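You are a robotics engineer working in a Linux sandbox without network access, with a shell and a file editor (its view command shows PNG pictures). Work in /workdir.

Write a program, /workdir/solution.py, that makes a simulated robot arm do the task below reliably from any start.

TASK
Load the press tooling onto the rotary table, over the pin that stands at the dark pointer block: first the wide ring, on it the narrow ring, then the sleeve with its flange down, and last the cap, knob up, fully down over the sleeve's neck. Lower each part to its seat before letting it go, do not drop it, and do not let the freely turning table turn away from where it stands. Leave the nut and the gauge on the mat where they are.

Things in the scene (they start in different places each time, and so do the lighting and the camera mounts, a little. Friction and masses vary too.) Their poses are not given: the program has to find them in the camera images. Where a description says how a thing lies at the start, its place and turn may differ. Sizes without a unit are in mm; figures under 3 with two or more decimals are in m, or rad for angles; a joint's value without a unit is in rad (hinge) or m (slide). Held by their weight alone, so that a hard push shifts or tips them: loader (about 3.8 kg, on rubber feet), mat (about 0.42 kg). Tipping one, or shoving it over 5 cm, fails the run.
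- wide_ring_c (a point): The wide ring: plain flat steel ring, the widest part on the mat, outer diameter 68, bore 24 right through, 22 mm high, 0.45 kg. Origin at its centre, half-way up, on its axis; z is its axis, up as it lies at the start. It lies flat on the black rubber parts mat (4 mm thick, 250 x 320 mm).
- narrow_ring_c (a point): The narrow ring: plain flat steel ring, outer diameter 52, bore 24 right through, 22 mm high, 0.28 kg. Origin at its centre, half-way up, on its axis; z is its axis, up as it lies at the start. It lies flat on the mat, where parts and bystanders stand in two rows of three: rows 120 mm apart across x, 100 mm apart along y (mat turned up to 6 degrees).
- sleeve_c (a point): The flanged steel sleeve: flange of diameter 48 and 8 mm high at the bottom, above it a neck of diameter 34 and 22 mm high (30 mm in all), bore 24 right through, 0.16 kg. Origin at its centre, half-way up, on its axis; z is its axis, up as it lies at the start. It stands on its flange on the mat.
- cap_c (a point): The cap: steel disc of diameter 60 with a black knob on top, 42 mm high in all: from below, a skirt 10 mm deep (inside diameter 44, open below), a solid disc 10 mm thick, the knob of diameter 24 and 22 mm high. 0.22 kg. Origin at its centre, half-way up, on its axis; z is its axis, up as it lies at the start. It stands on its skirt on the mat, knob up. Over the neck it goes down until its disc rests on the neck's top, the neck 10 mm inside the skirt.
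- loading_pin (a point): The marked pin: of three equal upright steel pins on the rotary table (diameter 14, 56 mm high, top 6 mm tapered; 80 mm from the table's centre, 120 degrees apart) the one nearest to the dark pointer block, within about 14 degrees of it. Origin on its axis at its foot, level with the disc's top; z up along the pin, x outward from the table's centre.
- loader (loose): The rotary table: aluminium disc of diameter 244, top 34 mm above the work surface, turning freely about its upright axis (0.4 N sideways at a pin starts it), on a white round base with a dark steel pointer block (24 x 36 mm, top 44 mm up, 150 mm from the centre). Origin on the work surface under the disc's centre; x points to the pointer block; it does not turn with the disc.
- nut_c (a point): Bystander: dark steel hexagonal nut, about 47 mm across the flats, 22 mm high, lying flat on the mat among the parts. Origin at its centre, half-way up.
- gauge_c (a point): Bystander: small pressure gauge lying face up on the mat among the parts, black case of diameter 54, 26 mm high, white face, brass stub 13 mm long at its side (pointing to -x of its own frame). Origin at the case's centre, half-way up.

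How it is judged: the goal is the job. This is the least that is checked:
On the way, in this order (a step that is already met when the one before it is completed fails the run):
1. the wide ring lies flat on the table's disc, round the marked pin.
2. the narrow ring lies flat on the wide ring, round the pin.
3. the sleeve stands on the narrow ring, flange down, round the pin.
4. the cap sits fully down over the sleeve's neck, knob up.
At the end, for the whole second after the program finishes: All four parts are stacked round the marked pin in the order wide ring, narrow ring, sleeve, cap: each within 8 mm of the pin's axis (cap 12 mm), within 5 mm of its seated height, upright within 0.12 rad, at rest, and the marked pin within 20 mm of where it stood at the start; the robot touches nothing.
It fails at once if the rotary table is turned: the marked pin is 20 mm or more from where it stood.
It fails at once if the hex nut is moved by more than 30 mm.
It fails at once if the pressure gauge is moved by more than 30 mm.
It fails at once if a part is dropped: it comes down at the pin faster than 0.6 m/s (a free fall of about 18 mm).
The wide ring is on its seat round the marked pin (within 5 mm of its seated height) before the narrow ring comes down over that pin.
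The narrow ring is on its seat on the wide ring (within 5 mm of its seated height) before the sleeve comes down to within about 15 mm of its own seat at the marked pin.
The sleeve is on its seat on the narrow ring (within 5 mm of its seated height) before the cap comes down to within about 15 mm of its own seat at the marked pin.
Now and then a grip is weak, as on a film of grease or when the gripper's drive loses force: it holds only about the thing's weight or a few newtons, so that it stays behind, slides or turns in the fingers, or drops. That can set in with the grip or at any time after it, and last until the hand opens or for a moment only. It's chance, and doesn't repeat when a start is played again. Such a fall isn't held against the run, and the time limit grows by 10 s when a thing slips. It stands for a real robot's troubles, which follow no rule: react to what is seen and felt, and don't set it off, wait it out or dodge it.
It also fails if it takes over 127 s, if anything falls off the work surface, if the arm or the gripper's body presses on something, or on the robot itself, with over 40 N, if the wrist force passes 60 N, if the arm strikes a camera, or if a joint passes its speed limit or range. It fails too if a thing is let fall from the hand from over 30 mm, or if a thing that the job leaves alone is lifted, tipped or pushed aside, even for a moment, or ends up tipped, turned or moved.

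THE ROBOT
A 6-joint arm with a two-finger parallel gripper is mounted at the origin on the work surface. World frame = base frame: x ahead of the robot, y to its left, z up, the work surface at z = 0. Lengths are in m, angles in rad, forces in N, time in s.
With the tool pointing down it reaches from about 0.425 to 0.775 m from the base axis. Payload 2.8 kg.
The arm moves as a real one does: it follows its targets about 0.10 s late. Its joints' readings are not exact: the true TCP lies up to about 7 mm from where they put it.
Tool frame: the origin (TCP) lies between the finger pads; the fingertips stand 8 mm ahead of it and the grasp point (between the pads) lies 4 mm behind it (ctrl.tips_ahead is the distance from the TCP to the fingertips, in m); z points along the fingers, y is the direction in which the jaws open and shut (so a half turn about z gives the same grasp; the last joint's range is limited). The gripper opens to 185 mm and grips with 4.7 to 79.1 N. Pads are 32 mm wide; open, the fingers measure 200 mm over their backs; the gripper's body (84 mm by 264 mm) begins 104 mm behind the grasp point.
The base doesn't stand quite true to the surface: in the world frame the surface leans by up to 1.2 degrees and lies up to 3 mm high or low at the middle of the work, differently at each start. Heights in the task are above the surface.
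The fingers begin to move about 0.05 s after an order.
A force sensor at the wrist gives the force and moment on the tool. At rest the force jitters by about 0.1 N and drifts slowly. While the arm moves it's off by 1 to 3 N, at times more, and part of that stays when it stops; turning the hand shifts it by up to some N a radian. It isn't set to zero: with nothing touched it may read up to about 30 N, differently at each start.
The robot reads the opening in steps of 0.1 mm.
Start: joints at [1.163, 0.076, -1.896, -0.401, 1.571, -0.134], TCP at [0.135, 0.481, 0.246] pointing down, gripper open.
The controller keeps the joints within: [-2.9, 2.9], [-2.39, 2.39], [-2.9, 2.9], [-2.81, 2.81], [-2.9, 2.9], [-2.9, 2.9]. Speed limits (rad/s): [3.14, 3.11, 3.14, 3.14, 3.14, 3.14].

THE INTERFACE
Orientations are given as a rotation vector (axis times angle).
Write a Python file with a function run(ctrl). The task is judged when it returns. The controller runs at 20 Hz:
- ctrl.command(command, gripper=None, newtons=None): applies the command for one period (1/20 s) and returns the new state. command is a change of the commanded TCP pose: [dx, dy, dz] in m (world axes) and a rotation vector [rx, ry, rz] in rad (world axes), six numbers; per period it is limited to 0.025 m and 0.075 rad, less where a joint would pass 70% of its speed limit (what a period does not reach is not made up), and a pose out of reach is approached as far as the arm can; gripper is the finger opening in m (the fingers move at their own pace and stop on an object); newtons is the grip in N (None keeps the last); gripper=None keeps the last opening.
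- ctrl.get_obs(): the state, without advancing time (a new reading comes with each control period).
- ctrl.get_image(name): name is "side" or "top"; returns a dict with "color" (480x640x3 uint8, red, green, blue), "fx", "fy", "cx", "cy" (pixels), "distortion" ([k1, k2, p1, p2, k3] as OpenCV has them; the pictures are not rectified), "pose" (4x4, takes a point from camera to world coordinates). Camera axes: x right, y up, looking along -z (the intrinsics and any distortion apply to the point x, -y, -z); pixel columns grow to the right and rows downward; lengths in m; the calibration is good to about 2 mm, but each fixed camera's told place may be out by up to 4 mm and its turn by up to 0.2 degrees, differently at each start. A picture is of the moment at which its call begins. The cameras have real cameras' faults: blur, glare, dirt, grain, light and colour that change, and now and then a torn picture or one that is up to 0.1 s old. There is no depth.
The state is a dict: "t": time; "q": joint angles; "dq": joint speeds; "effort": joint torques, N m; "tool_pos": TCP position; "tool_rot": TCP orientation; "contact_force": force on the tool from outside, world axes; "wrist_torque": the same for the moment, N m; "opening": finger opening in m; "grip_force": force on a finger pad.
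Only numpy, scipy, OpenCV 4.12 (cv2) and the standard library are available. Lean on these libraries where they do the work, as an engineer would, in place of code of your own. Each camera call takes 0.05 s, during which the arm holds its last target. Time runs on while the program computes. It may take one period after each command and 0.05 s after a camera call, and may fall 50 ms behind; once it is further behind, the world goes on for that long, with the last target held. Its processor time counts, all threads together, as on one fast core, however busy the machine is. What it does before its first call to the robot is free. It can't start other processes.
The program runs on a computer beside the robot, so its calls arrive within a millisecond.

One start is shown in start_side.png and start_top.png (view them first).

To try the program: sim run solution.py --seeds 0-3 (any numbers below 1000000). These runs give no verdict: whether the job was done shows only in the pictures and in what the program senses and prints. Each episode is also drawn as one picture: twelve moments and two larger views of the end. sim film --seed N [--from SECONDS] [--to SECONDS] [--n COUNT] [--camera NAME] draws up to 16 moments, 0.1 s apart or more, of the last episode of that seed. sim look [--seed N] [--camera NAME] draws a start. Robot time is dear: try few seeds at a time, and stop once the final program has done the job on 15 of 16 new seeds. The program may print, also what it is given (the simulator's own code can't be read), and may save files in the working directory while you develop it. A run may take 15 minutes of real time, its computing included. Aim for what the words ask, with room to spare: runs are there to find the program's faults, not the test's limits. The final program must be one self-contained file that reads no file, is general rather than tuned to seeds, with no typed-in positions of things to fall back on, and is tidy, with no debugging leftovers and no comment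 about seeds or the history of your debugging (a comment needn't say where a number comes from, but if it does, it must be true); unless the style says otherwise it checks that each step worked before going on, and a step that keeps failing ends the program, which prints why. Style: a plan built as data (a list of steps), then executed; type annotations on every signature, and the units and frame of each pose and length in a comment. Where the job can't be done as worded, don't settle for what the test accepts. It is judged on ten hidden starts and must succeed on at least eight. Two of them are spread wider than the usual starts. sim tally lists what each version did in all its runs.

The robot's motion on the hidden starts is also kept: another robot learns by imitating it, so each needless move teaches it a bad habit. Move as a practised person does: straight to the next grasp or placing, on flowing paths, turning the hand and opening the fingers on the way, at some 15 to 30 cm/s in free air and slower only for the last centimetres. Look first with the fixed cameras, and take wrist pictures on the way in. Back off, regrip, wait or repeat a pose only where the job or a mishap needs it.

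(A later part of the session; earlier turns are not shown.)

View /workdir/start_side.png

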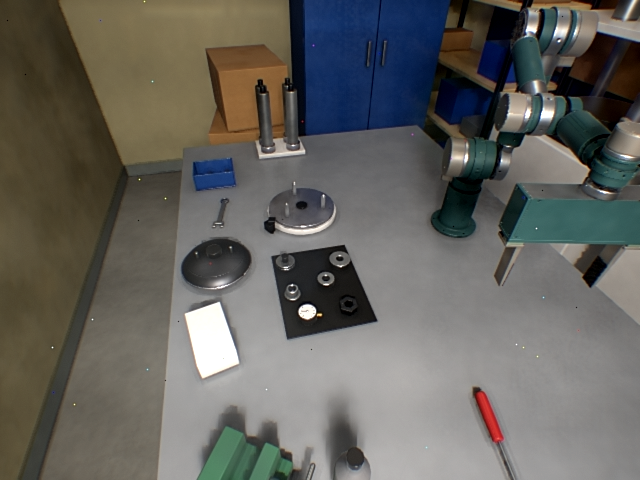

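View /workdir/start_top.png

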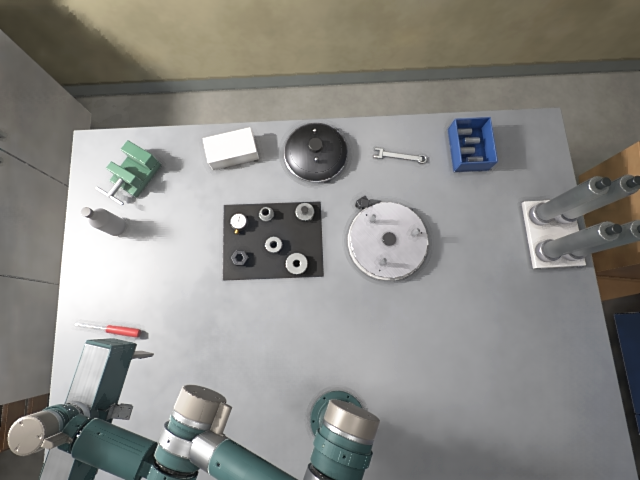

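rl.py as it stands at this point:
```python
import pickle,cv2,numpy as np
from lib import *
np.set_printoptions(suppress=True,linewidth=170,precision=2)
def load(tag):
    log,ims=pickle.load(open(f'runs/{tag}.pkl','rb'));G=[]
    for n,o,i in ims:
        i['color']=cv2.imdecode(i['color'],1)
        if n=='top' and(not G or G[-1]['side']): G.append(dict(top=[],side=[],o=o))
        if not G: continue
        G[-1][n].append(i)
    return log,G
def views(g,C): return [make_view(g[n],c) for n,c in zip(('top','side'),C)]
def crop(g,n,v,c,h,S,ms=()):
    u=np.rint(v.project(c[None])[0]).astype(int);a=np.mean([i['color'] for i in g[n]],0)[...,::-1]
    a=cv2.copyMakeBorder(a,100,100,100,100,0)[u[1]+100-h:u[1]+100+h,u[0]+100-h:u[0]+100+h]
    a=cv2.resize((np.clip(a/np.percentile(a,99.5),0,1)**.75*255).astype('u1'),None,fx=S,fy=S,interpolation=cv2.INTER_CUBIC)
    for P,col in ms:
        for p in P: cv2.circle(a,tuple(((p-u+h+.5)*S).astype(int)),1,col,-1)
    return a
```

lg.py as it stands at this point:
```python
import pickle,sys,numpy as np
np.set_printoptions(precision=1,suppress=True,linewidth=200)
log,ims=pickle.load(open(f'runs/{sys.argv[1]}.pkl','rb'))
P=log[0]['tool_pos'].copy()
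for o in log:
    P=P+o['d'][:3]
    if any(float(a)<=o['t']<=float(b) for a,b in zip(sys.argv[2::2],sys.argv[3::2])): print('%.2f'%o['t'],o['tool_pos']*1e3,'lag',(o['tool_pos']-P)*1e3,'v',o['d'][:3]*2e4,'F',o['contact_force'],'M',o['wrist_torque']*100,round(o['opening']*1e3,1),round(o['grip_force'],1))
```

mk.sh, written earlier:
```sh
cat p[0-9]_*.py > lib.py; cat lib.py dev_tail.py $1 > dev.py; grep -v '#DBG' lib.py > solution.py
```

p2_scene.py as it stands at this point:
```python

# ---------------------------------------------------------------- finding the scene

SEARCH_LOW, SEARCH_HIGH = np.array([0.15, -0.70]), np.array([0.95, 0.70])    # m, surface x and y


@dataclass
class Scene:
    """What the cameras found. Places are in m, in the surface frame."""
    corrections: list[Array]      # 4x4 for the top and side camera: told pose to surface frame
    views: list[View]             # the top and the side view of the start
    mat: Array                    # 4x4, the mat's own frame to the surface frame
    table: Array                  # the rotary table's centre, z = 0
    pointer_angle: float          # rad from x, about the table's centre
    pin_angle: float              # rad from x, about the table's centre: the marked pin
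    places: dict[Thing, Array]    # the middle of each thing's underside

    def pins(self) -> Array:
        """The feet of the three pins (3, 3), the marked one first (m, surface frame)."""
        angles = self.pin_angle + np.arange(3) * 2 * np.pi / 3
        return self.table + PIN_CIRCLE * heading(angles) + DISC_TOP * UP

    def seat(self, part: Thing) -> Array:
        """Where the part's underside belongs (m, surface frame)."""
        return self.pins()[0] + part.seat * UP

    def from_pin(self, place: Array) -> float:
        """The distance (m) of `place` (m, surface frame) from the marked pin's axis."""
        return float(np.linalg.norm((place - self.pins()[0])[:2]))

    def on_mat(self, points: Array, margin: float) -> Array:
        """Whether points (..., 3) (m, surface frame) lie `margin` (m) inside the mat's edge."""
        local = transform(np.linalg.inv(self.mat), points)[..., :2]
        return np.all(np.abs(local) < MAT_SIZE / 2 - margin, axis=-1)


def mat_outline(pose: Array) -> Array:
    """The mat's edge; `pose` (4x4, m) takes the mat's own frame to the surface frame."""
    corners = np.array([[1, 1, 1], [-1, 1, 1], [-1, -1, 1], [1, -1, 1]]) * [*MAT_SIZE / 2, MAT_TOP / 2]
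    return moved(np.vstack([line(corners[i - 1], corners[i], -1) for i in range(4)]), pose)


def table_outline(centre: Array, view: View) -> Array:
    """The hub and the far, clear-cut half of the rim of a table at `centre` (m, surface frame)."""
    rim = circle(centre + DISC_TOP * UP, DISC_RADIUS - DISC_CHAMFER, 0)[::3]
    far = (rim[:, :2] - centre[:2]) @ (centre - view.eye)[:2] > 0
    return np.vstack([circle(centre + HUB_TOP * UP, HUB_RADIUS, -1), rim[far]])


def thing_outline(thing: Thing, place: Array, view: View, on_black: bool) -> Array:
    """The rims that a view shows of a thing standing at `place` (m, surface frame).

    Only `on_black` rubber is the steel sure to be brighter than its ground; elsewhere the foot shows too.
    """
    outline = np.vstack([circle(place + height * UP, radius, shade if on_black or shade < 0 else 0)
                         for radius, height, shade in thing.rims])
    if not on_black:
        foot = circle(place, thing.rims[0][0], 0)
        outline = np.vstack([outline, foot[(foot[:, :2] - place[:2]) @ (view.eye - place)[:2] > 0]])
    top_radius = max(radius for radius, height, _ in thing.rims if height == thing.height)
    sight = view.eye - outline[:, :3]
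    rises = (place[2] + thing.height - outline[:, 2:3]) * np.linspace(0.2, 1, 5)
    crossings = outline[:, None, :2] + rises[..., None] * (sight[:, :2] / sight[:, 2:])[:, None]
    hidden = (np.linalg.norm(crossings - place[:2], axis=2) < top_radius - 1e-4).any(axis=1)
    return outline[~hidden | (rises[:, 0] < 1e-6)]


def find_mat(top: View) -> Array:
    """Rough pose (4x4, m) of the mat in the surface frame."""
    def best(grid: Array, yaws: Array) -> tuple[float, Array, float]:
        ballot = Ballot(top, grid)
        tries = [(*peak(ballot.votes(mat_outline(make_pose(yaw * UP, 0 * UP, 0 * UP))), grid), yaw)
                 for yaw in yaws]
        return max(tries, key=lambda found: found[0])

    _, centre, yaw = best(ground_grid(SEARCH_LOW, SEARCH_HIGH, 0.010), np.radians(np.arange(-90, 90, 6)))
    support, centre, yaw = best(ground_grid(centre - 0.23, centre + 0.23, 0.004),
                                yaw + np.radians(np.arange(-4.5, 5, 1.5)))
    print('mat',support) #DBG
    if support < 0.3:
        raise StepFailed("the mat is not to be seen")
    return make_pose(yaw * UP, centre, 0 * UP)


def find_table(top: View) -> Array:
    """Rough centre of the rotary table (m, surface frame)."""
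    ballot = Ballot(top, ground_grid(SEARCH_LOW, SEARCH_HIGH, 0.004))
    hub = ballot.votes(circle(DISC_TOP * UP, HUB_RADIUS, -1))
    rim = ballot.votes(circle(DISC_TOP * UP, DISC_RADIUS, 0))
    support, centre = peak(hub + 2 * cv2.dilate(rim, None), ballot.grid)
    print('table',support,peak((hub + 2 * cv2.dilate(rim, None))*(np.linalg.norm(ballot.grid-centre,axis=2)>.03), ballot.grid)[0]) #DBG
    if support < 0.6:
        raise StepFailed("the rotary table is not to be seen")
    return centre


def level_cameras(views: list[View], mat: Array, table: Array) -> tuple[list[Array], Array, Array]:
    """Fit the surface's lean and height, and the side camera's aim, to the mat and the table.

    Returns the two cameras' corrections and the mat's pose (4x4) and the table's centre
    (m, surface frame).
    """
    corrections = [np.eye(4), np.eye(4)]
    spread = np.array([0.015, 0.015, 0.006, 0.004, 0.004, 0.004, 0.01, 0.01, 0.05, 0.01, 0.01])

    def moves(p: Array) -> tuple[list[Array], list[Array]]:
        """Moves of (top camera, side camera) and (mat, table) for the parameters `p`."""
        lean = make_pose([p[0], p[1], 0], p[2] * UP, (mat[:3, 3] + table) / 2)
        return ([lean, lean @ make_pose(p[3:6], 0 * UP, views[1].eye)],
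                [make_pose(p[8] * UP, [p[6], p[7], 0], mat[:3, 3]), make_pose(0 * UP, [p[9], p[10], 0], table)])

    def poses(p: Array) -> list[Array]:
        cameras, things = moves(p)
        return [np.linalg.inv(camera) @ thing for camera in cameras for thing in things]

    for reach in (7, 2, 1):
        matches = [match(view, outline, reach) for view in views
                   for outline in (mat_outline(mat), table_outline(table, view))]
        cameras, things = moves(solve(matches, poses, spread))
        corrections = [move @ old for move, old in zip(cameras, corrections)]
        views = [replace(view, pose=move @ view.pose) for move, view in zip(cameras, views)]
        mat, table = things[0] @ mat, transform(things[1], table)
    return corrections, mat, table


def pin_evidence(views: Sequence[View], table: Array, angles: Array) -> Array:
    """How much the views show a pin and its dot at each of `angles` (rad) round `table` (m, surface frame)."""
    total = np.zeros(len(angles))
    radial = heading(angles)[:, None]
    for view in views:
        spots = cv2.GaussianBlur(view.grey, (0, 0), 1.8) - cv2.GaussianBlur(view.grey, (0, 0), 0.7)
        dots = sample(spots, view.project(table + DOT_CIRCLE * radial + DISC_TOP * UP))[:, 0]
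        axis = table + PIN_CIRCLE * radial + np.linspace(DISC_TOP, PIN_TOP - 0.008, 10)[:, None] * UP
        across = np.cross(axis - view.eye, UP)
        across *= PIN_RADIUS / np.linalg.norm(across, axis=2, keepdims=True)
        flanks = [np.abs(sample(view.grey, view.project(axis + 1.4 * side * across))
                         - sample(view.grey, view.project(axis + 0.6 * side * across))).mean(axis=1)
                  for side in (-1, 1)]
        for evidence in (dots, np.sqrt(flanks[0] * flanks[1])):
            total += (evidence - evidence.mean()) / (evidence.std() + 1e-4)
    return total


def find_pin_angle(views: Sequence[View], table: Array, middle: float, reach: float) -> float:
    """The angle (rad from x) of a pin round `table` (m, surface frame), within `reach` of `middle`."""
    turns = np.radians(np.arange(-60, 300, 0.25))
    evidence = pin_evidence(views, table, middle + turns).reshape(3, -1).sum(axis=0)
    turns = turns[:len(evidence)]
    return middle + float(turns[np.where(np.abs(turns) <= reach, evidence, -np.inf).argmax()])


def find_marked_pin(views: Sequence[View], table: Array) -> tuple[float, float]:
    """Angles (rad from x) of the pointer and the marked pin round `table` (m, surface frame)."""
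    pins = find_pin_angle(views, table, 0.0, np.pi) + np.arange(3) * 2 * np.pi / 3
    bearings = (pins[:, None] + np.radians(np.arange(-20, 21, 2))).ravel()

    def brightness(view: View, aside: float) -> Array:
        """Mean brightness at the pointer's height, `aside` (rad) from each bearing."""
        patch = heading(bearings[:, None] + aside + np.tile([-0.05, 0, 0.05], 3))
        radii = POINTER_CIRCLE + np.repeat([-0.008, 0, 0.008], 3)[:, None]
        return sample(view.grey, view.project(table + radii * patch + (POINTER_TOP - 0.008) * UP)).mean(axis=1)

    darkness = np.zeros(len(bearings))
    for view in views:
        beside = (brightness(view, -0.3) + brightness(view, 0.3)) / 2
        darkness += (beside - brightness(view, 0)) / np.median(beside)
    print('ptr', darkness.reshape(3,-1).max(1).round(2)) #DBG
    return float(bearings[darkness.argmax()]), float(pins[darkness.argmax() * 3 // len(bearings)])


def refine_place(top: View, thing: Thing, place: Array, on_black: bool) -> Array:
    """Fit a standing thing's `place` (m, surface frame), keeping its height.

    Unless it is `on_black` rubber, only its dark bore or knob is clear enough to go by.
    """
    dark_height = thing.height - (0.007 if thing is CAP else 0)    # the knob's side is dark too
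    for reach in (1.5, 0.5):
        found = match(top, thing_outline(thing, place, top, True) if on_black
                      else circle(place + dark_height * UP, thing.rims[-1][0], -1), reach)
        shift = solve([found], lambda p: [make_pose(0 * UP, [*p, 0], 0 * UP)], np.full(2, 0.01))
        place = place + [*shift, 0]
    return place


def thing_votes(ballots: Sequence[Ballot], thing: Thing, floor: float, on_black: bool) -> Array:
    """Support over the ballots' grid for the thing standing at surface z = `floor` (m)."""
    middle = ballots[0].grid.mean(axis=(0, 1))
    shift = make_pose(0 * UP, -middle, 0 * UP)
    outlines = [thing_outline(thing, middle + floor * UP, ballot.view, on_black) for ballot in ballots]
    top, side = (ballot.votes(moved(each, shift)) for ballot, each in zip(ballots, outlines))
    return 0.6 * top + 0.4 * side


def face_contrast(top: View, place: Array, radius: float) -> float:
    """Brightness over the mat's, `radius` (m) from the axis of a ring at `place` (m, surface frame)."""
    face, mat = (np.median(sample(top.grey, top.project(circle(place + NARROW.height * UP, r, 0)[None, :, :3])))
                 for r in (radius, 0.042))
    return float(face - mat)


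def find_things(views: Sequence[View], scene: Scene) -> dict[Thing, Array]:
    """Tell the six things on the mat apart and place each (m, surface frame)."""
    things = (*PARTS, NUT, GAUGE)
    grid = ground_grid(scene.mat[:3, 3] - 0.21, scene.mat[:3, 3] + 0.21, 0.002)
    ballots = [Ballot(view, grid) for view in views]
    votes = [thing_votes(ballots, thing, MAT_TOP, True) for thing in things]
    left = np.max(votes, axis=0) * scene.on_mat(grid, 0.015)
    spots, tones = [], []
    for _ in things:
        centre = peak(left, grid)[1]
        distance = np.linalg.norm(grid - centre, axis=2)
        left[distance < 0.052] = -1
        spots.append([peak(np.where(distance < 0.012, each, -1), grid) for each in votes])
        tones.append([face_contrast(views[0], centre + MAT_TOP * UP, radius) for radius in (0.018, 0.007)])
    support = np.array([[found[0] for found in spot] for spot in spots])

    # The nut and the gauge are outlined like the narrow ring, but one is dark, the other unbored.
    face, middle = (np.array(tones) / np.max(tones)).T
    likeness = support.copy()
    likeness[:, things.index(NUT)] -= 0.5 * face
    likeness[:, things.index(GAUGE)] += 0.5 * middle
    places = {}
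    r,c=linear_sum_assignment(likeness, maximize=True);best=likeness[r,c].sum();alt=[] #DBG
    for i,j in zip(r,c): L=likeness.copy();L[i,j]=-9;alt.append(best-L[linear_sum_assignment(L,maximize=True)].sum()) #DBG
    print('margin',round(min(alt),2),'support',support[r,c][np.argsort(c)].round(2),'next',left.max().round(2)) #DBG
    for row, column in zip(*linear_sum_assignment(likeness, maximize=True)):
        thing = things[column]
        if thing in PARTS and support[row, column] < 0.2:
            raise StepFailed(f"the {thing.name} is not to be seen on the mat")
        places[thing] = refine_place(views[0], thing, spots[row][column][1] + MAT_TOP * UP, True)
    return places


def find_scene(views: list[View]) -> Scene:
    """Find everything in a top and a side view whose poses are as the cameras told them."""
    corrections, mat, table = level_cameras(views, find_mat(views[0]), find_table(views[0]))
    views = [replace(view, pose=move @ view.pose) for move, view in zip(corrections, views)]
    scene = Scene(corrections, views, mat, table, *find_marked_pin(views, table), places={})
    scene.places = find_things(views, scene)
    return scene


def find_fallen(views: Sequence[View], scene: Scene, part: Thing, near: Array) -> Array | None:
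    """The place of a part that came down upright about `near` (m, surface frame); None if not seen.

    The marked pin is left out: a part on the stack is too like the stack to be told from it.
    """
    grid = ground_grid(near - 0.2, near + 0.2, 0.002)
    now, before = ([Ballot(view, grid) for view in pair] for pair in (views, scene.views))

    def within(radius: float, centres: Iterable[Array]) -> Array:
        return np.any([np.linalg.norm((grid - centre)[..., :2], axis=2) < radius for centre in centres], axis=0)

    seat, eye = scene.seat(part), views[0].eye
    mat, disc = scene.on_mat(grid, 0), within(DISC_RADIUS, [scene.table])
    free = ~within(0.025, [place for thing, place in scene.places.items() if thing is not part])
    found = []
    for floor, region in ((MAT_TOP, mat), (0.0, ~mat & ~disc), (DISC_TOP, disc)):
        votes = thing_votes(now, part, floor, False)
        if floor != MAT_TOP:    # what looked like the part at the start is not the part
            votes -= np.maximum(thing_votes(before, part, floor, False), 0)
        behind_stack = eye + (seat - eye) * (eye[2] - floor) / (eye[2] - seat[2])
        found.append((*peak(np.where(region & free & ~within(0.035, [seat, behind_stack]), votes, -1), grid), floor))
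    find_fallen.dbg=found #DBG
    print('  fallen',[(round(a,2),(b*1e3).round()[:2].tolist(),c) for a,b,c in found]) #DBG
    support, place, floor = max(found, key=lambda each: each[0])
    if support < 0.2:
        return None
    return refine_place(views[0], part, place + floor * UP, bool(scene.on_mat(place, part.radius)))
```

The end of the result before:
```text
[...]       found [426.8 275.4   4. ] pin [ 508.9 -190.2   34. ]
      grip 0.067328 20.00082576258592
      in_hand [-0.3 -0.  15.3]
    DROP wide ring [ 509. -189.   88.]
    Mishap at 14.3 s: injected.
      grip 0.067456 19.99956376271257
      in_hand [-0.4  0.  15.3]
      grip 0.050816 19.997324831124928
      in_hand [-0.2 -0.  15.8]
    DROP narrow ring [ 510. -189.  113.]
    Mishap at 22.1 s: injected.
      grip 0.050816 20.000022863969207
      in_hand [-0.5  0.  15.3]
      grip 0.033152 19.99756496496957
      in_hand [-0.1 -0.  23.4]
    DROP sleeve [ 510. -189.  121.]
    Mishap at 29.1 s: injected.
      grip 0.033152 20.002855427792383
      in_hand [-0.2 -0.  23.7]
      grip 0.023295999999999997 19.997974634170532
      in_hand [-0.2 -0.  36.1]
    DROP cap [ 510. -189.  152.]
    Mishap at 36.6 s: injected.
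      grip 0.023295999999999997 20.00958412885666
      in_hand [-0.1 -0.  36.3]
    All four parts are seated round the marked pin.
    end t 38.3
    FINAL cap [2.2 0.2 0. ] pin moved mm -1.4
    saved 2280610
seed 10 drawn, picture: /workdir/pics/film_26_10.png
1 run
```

```bash
cd /workdir; sed -i 's/if support < 0.2:/if support < 0.225:/' p2_scene.py; sh mk.sh; sim run dev.py --seeds 12-19 > o1.txt; grep -v "^    \(mat\|table\|  sight.*seen \[\|  yaw.*90.0 0.01\|  grip\|  in_hand\)" o1.txt | grep -v "printed\|drawn"; grep sight o1.txt | sed 's/.*\] \[\(.*\)\]$/\1/' | awk '{m=$1<$2?$1:$2; print m}' | sort -n | head -8 | xargs
```

```text
seed 12: ran (37.53 s, 1.48 s of it while the program computed)
  peaks (forces smoothed over 0.04 s; joint_speed as a share of its limit): {'wrist_N': 10.2, 'joint_speed': 0.33}
    ptr [0.56 0.11 1.03]
    margin 0.37 support [0.75 0.76 0.6  0.64 0.55 0.8 ] next 0.18
      yaw wide ring 60.0 0.01
      touch 11.08 wide ring [ 0.6  0.5 -0.5] [-2.6 -1.1  9.1]
      touch 17.78 narrow ring [ 1.   1.  -0.9] [-1.8 -1.8  9.7]
      touch 24.48 sleeve [ 0.7  0.9 -0.6] [-1.2 -1.4  9.5]
      touch 32.13 cap [ 0.3  0.9 -0.5] [-1.5 -1.2  6.7]
    All four parts are seated round the marked pin.
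    end t 33.1333
    FINAL cap [2.  0.5 0. ] pin moved mm 1.0
    saved 2281586
seed 13: ran (35.68 s, 1.32 s of it while the program computed)
  peaks (forces smoothed over 0.04 s; joint_speed as a share of its limit): {'wrist_N': 10.72, 'joint_speed': 0.39}
    ptr [ 0.03 -0.    0.97]
    margin 0.36 support [0.74 0.62 0.57 0.61 0.43 0.8 ] next 0.15
      yaw wide ring 95.0 0.01
      yaw wide ring 120.0 0.01
      touch 10.26 wide ring [1.2 0.7 0.9] [-1.9 -1.4 11.3]
      touch 17.91 narrow ring [1.  0.7 2.6] [-2.1 -1.2  7.4]
      touch 23.41 sleeve [0.5 0.5 0.1] [-2.3 -1.7  7.5]
      touch 30.51 cap [1.3 0.6 2.3] [-1.5 -1.6  8. ]
    All four parts are seated round the marked pin.
    end t 31.5083
    FINAL cap [2.7 0.1 0. ] pin moved mm 0.0
    saved 2281591
seed 14: ran (55.98 s, 2.88 s of it while the program computed)
  peaks (forces smoothed over 0.04 s; joint_speed as a share of its limit): {'wrist_N': 9.14, 'joint_speed': 0.4}
    ptr [0.01 1.12 0.09]
    margin 0.31 support [0.69 0.69 0.59 0.61 0.56 0.79] next 0.18
      touch 11.89 wide ring [ 0.4  0.2 -0.3] [-2.4 -1.3  8. ]
      touch 19.69 narrow ring [ 1.1  0.4 -0.4] [-0.6 -2.   9.7]
    Mishap at 24.0 s: the sleeve slipped out of the fingers.
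      fallen [(0.39, [464.0, -264.0], 0.004), (0.06, [276.0, -96.0], 0.0), (-1.0, [266.0, -466.0], 0.034)]
      found [ 464.2 -264.3    4. ] pin [530.8 267.6  78. ]
      touch 34.28 sleeve [0.4 0.6 0.3] [-2.4 -0.7  8.7]
    Mishap at 38.9 s: the cap slipped out of the fingers.
      fallen [(0.4, [543.0, -372.0], 0.004), (0.05, [513.0, -502.0], 0.0), (-1.0, [345.0, -572.0], 0.034)]
      found [ 542.2 -371.8    4. ] pin [531.5 267.4  98. ]
      touch 50.12 cap [0.6 0.9 0.2] [-1.6 -1.4  8.1]
    All four parts are seated round the marked pin.
    end t 51.1167
    FINAL cap [ 0.5 -1.   0. ] pin moved mm -3.1
    saved 2282291
seed 15: ran (35.62 s, 1.42 s of it while the program computed)
  peaks (forces smoothed over 0.04 s; joint_speed as a share of its limit): {'wrist_N': 10.88, 'joint_speed': 0.45}
    ptr [0.73 0.06 0.12]
    margin 0.44 support [0.8  0.76 0.63 0.64 0.64 0.82] next 0.21
      touch 9.08 wide ring [ 0.7 -0.3 -0.4] [-1.4  1.6 11.1]
      touch 15.83 narrow ring [0.4 0.2 0.2] [-2.4  2.8  8.1]
      touch 22.73 sleeve [ 1.   0.1 -0.4] [-1.7  1.6  9.4]
      touch 30.43 cap [0.6 0.1 0.6] [-1.6  1.8  7.7]
    All four parts are seated round the marked pin.
    end t 31.4333
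    FINAL cap [ 1.8 -1.2  0. ] pin moved mm 0.3
    saved 2281579
seed 16: ran (39.35 s, 1.45 s of it while the program computed)
  peaks (forces smoothed over 0.04 s; joint_speed as a share of its limit): {'wrist_N': 14.07, 'joint_speed': 0.3}
    ptr [0.1  1.27 0.1 ]
    margin 0.31 support [0.6  0.52 0.5  0.57 0.47 0.8 ] next 0.19
      touch 11.86 wide ring [ 1.2  1.1 -0. ] [-2.3  0.4 15. ]
      touch 20.11 narrow ring [ 1.1 -0.2  0.1] [-0.6 -1.   8.1]
      touch 27.11 sleeve [1.1 0.1 0. ] [-1.8 -0.8 11. ]
      touch 34.26 cap [ 0.5 -0.  -0.1] [-2.4 -0.6  8.4]
    All four parts are seated round the marked pin.
    end t 35.2583
    FINAL cap [ 2.4 -0.2  0. ] pin moved mm -3.5
    saved 2282449
seed 17: ran (42.68 s, 1.98 s of it while the program computed)
  peaks (forces smoothed over 0.04 s; joint_speed as a share of its limit): {'wrist_N': 7.68, 'joint_speed': 0.37}
    ptr [1.51 0.26 0.19]
    margin 0.36 support [0.72 0.77 0.62 0.62 0.58 0.81] next 0.17
      touch 9.17 wide ring [ 0.8 -0.6 -0.5] [-1.9  0.4 10.2]
      touch 17.32 narrow ring [ 0.6 -0.3 -0.7] [-1.8  1.2  8.2]
      touch 24.32 sleeve [ 0.9 -0.2 -0.6] [-1.6 -0.1  7.1]
    Mishap at 27.9 s: the cap slipped out of the fingers.
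      fallen [(0.48, [446.0, 119.0], 0.004), (0.1, [362.0, -45.0], 0.0), (0.01, [584.0, -81.0], 0.034)]
      found [445.4 118.8   4. ] pin [ 661.6 -169.    98. ]
      touch 36.99 cap [ 0.4 -0.5  0. ] [-1.9  0.5  7.3]
    All four parts are seated round the marked pin.
    end t 37.9917
    FINAL cap [ 2.7 -1.8  0. ] pin moved mm -3.1
    saved 2282734
seed 18: ran (42.74 s, 1.29 s of it while the program computed)
  peaks (forces smoothed over 0.04 s; joint_speed as a share of its limit): {'wrist_N': 10.94, 'joint_speed': 0.28}
    ptr [0.74 0.06 0.15]
    margin 0.39 support [0.73 0.6  0.47 0.59 0.59 0.76] next 0.19
      yaw wide ring 75.0 0.01
      touch 12.12 wide ring [1.1 0.8 0.2] [-1.4 -1.1 12. ]
      touch 20.97 narrow ring [0.3 1.2 0.4] [-2.2 -1.6  8.3]
      touch 29.67 sleeve [0.8 1.2 1.5] [-1.3 -1.2  8.5]
      touch 37.52 cap [0.3 1.  0.4] [-1.1 -1.   6. ]
    All four parts are seated round the marked pin.
    end t 38.5167
    FINAL cap [1.7 0.3 0. ] pin moved mm 0.0
    saved 2282525
seed 19: ran (36.81 s, 1.21 s of it while the program computed)
  peaks (forces smoothed over 0.04 s; joint_speed as a share of its limit): {'wrist_N': 8.62, 'joint_speed': 0.33}
    ptr [1.19 0.03 0.1 ]
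    margin 0.26 support [0.76 0.73 0.55 0.61 0.58 0.78] next 0.23
      yaw wide ring 45.0 0.01
      touch 10.31 wide ring [0.7 0.9 0.3] [-1.7 -0.9  7.3]
      touch 17.46 narrow ring [0.7 0.9 0.6] [-0.9 -1.4  8.4]
      touch 25.31 sleeve [1.  0.8 0.7] [-1.2 -1.3  8.2]
      touch 31.51 cap [0.5 0.6 0.4] [-1.3 -1.2  6.4]
    All four parts are seated round the marked pin.
    end t 32.5083
    FINAL cap [1.  2.2 0. ] pin moved mm 0.3
    saved 2283181
8 run
0.28 0.32 0.37 0.4 0.42 0.48 0.48 0.48
```

```bash
cd /workdir; cat > t10.py <<'E'
from rl import *
import io,contextlib,sys
T=[]
for tag in sys.argv[1:]:
    log,G=load(tag)
    with contextlib.redirect_stdout(io.StringIO()): sc=find_scene(views(G[0],[np.eye(4)]*2))
    r=[]
    for g in (G[0],G[-1]):
        V=views(g,sc.corrections);D=sc.table+(sc.pins()-sc.table)*[1.35,1.35,1]
        r.append(crop(g,'top',V[0],sc.table+.034*UP,45,4,[(V[0].project(np.vstack([D,sc.pins()])),(0,0,255))]))
        # dots only, per view
        out=[]
        for v in V:
            a=np.radians(np.arange(-6,6,.1));sp=cv2.GaussianBlur(v.grey,(0,0),1.8)-cv2.GaussianBlur(v.grey,(0,0),.7)
            e=[sample(sp,v.project((sc.table+DOT_CIRCLE*heading(sc.pin_angle+k*2*np.pi/3+a)+DISC_TOP*UP)[None]))[0] for k in(1,2)]
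            out+=[round(a[x.argmax()]*80,1).item() for x in e]
        print(tag,'start' if g is G[0] else 'end  ',out,round((find_pin_angle(V,sc.table,sc.pin_angle,.25)-sc.pin_angle)*80,1))
    r.append(crop(G[-1],'side',V[1],sc.seat(SLEEVE),30,6)[:,60:300]);T.append(np.hstack(r))
T+=T[:len(T)%2]
cv2.imwrite('pics/r.png',np.vstack([np.hstack(T[i:i+2]) for i in range(0,len(T),2)]))
E
python3 t10.py $(grep saved o1.txt | awk '{print $2}'); python3 lg.py 2282291 23.6 24.6 38.5 39.1 | cut -c1-190; python3 lg.py 2282734 27.5 28.1 | cut -c1-190
```

View /workdir/pics/r.png

```text
2281586 start [0.8, -1.4, -1.1, 0.6] 0.0
2281586 end   [1.0, 0.7, 1.3, 1.4] 1.0
2281591 start [0.8, -0.3, -0.7, -0.6] 0.0
2281591 end   [1.3, -0.3, -0.7, -0.6] 0.0
2282291 start [-0.7, -0.4, 1.5, 0.4] 0.0
2282291 end   [-3.4, -3.1, 8.2, -3.2] -3.1
2281579 start [-0.6, -0.3, 0.4, 3.5] 0.0
2281579 end   [1.8, -0.1, 0.4, 8.2] 0.3
2282449 start [-0.1, 1.0, 6.7, 0.6] 0.0
2282449 end   [-3.6, -3.5, 4.5, -2.7] -3.5
2282734 start [-0.4, 0.1, -0.3, 6.0] 0.0
2282734 end   [-3.1, -2.4, -5.0, 5.9] -3.1
2282525 start [-1.1, 0.1, -0.1, 5.2] 0.0
2282525 end   [-1.1, -0.0, -0.1, 5.2] 0.0
2283181 start [-0.0, -1.1, -0.1, 1.4] 0.0
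2283181 end   [-0.0, -1.1, -0.1, 3.6] 0.3
23.74 [ 466.1 -271.7   26.6] lag [ 0.2  0.1 -0.7] v [-0.2  0.2 29.6] F [ 8.7  6.5 -3.6] M [  0.4  10.9 -12.3] 32.4 21.6
23.79 [ 466.1 -271.7   26.6] lag [ 0.2  0.  -2.2] v [-0.2  0.2 29.6] F [ 8.9  6.4 -3.1] M [-8.5  4.7 -6.1] 32.4 19.8
23.84 [ 466.  -271.6   26.8] lag [ 0.1  0.1 -5.7] v [-0.4  0.5 75.1] F [ 9.5  5.9 -4.9] M [-13.8  -8.7  -7.4] 32.4 19.9
23.89 [ 465.  -270.9   27.7] lag [ -0.9   0.8 -10. ] v [ -0.6   0.7 102.3] F [ 9.2  6.5 -6.1] M [-1.6  2.4 -8.8] 32.4 19.9
23.94 [ 463.9 -270.    30.4] lag [ -2.    1.7 -13.9] v [ -0.8   0.9 133.5] F [ 8.9  6.5 -7.1] M [-0.5  0.1 -7.7] 32.4 19.9
23.99 [ 462.8 -269.2   35.1] lag [ -3.    2.4 -17.3] v [ -1.    1.1 162.2] F [ 8.4  6.8 -6.6] M [ 0.5  5.3 -6.4] 32.1 19.8
24.04 [ 462.1 -268.7   41.6] lag [ -3.6   2.9 -20.4] v [ -1.1   1.3 192.4] F [ 8.3  6.8 -5.4] M [-0.1  2.7 -7.5] 27.6 0.0
24.09 [ 462.2 -268.7   50.1] lag [ -3.5   2.8 -18.6] v [ -0.8   0.9 132.4] F [ 8.8  6.8 -5.1] M [-0.   2.5 -7.1] 23.9 0.0
24.14 [ 463.1 -269.4   59.4] lag [ -2.6   2.1 -12.9] v [-0.4  0.5 72.4] F [ 8.4  7.  -4.2] M [ 0.3  1.7 -7.3] 22.7 0.0
24.19 [ 464.3 -270.3   67.2] lag [-1.4  1.2 -5.7] v [-0.1  0.1 12.4] F [ 8.7  7.2 -1.8] M [-0.6  0.3 -6.8] 22.3 0.0
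24.24 [ 465.1 -270.9   71.8] lag [-0.6  0.6 -1.1] v [0. 0. 0.] F [ 9.   6.5 -1.8] M [-0.5 -1.5 -6.9] 22.1 0.0
24.29 [ 465.2 -271.    73.1] lag [-0.5  0.5  0.2] v [0. 0. 0.] F [ 8.8  6.4 -2.8] M [-2.   0.7 -8.9] 22.0 0.0
24.34 [ 464.8 -270.7   72.7] lag [-0.9  0.8 -0.2] v [0. 0. 0.] F [ 8.2  6.4 -3.8] M [-0.9  3.6 -8.5] 26.1 0.0
24.49 [ 465.  -270.7   72.8] lag [-0.7  0.7 -0.1] v [0. 0. 0.] F [ 8.5  6.7 -3.9] M [-0.3  1.9 -8.3] 49.8 0.0
24.54 [ 465.2 -270.9   73. ] lag [-0.5  0.6 -0.9] v [-0.1  0.1 19.1] F [ 8.8  6.5 -3.6] M [-0.2 -0.1 -6.2] 52.5 0.0
24.59 [ 465.2 -270.8   72.9] lag [-0.5  0.6 -2.9] v [-0.3  0.2 38.5] F [ 8.7  6.4 -3.6] M [-1.8  0.4 -9.6] 53.5 0.0
38.63 [ 543.6 -377.6   40.5] lag [-0.3 -0.8 -0.9] v [-0.2  0.2 32.4] F [ 9.5  6.5 -3.9] M [-1.6 -8.  -6.3] 23.6 8.5
38.68 [ 543.6 -377.6   40.5] lag [-0.3 -0.8 -2.5] v [-0.2  0.2 32.4] F [ 9.4  6.5 -3.6] M [ 0.9 -7.5 -7.6] 23.7 5.0
38.73 [ 543.5 -377.5   40.6] lag [-0.3 -0.8 -5.8] v [-0.5  0.4 68.3] F [10.3  5.9 -4.2] M [ -8.7 -21.   -6.6] 23.8 4.6
38.78 [ 542.8 -376.8   41.3] lag [ -1.1  -0.1 -10.2] v [ -0.8   0.5 101.8] F [ 9.5  6.  -5.8] M [ -5.5 -17.4  -7.5] 23.7 4.6
38.83 [ 541.8 -375.7   43.6] lag [ -2.    0.9 -14.4] v [ -1.    0.7 130.8] F [ 9.6  6.5 -5.3] M [ -4.4 -20.   -6.9] 23.7 4.6
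38.88 [ 540.8 -374.7   48.1] lag [ -2.8   1.9 -18. ] v [ -1.2   0.9 161. ] F [ 9.5  7.4 -5.7] M [  1.5 -13.9  -6.7] 23.6 4.6
38.93 [ 540.6 -374.3   55. ] lag [ -3.    2.3 -20.6] v [ -1.4   1.  189.4] F [ 8.4  6.9 -4.8] M [-0.2  2.9 -6. ] 18.6 0.0
38.98 [ 540.8 -374.4   63.7] lag [ -2.7   2.1 -18.3] v [ -1.    0.7 129.4] F [ 8.5  6.6 -4.7] M [ 0.5  2.4 -7.7] 14.3 0.0
39.03 [ 541.6 -375.1   73. ] lag [ -1.9   1.5 -12.5] v [-0.5  0.4 69.4] F [ 8.8  5.6 -3.6] M [-1.8  1.6 -7.6] 12.8 0.0
39.08 [ 542.6 -375.8   80.8] lag [-1.   0.7 -5.2] v [-0.1  0.1  9.4] F [ 9.   5.9 -2.4] M [-1.  -0.2 -7.2] 12.3 0.0
27.62 [453.  111.7  38.9] lag [ 0.5 -0.1 -0.7] v [ 0.1 -0.5 32.7] F [17.5  1.4 -6.1] M [-25.5  72.9  25.6] 23.4 14.9
27.67 [453.  111.7  38.9] lag [ 0.5 -0.1 -2.3] v [ 0.1 -0.5 32.7] F [17.6  2.  -6.7] M [-10.   70.9  26.4] 23.7 5.9
27.72 [452.4 111.8  39.2] lag [-0.1  0.1 -5.5] v [ 0.2 -1.1 69.9] F [18.3  2.7 -6.6] M [-4.8 51.  26.1] 23.7 5.3
27.77 [450.6 111.7  40. ] lag [-1.9  0.  -9.9] v [  0.4  -1.7 104.1] F [18.2  2.2 -7.1] M [-2.8 55.2 25.5] 23.7 5.2
27.82 [448.8 111.5  42.6] lag [ -3.8  -0.  -14. ] v [  0.5  -2.2 133.4] F [17.6  2.5 -7.3] M [-4.5 61.4 26.8] 23.7 5.2
27.87 [447.9 111.5  47.4] lag [ -4.7   0.  -17.4] v [  0.6  -2.7 164. ] F [17.4  2.5 -7.5] M [-4.5 61.2 25.1] 23.6 5.2
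27.92 [447.7 111.5  54.2] lag [ -4.9   0.2 -20.2] v [  0.7  -3.2 193.3] F [17.3  2.2 -6.8] M [-2.4 85.5 25. ] 19.1 0.0
27.97 [447.9 111.5  62.6] lag [ -4.7   0.3 -18.5] v [  0.5  -2.2 133.3] F [17.2  2.3 -6.5] M [-4.2 89.8 25.4] 14.5 0.0
28.02 [449.1 111.6  71.9] lag [ -3.5   0.5 -12.9] v [ 0.3 -1.2 73.3] F [17.2  2.1 -5.5] M [-2.6 86.5 25.9] 12.8 0.0
28.07 [450.7 111.7  79.7] lag [-1.9  0.6 -5.7] v [ 0.  -0.2 13.3] F [16.7  2.1 -4.1] M [-2.5 82.1 26.7] 12.3 0.0
```

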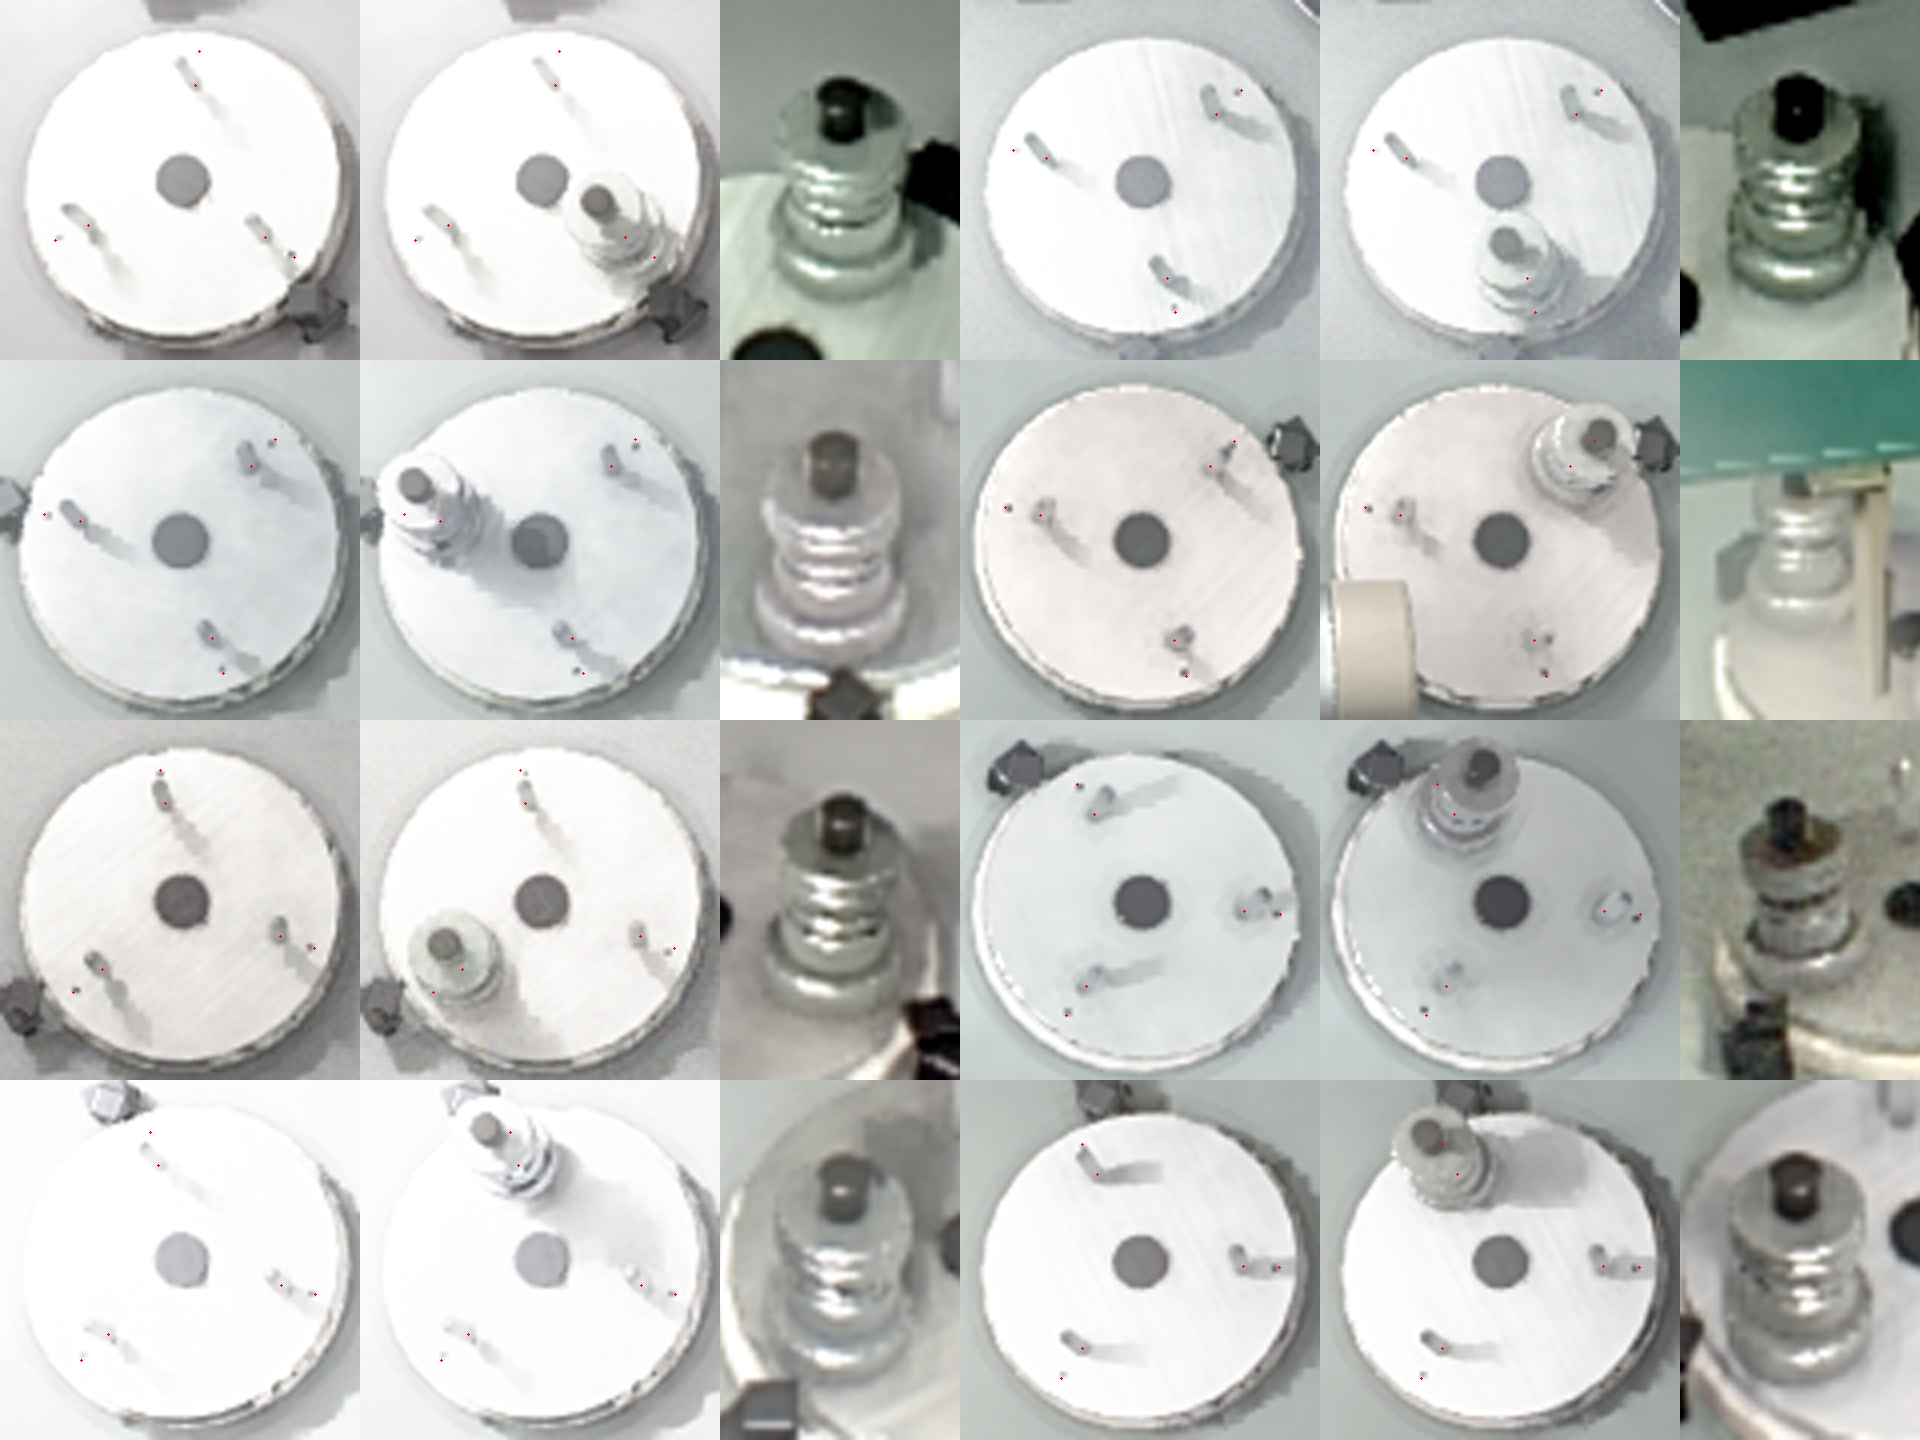

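```bash
cd /workdir; cat > t11.py <<'E'
from rl import *
import io,contextlib,lib
for tag,ps in(('2282291',(SLEEVE,CAP)),('2282734',(CAP,)),('2280610',(WIDE,)),('2267674',(CAP,))):
    log,G=load(tag)
    with contextlib.redirect_stdout(io.StringIO()): sc=find_scene(views(G[0],[np.eye(4)]*2))
    for p,g in zip(ps,[g for g in G if len(g['top'])==3]):
        print(tag,p.name,sc.places[p]*1e3,(refine_place(views(g,sc.corrections)[0],p,refine_place(views(g,sc.corrections)[0],p,sc.places[p],True),True)-sc.places[p])*1e3)
R=np.arange(.102,.111,.0005);tot=0
for s in range(12):
    d=pickle.load(open(f'data/seed{s}.pkl','rb'));g={n:d['im'][n][:4] for n in d['im']}
    with contextlib.redirect_stdout(io.StringIO()): sc=find_scene(views(g,[np.eye(4)]*2))
    v=sc.views[0];sp=cv2.GaussianBlur(v.grey,(0,0),1.8)-cv2.GaussianBlur(v.grey,(0,0),.7)
    tot=tot+sample(sp,v.project(sc.table+R[:,None,None]*heading(sc.pin_angle+np.arange(3)*2*np.pi/3)+DISC_TOP*UP)).sum(1)
print(R[tot.argmax()],tot)
E
python3 t11.py
```

```text
2282291 sleeve [ 465.91 -267.39    4.  ] [-1.74  3.14  0.  ]
2282291 cap [ 545.2  -372.53    4.  ] [-3.02  0.74  0.  ]
2282734 cap [449.04 118.51   4.  ] [-3.67  0.26  0.  ]
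2280610 wide ring [438.56 280.44   4.  ] [-11.76  -5.03   0.  ]
2267674 cap [439.13 213.72   4.  ] [-3.32 -1.03  0.  ]
0.1045 [ 3.47  4.11  4.71  5.24  5.66  5.91  5.85  5.63  5.21  4.65  3.99  3.25  2.49  1.71  0.98  0.34 -0.18 -0.69 -1.1 ]
```

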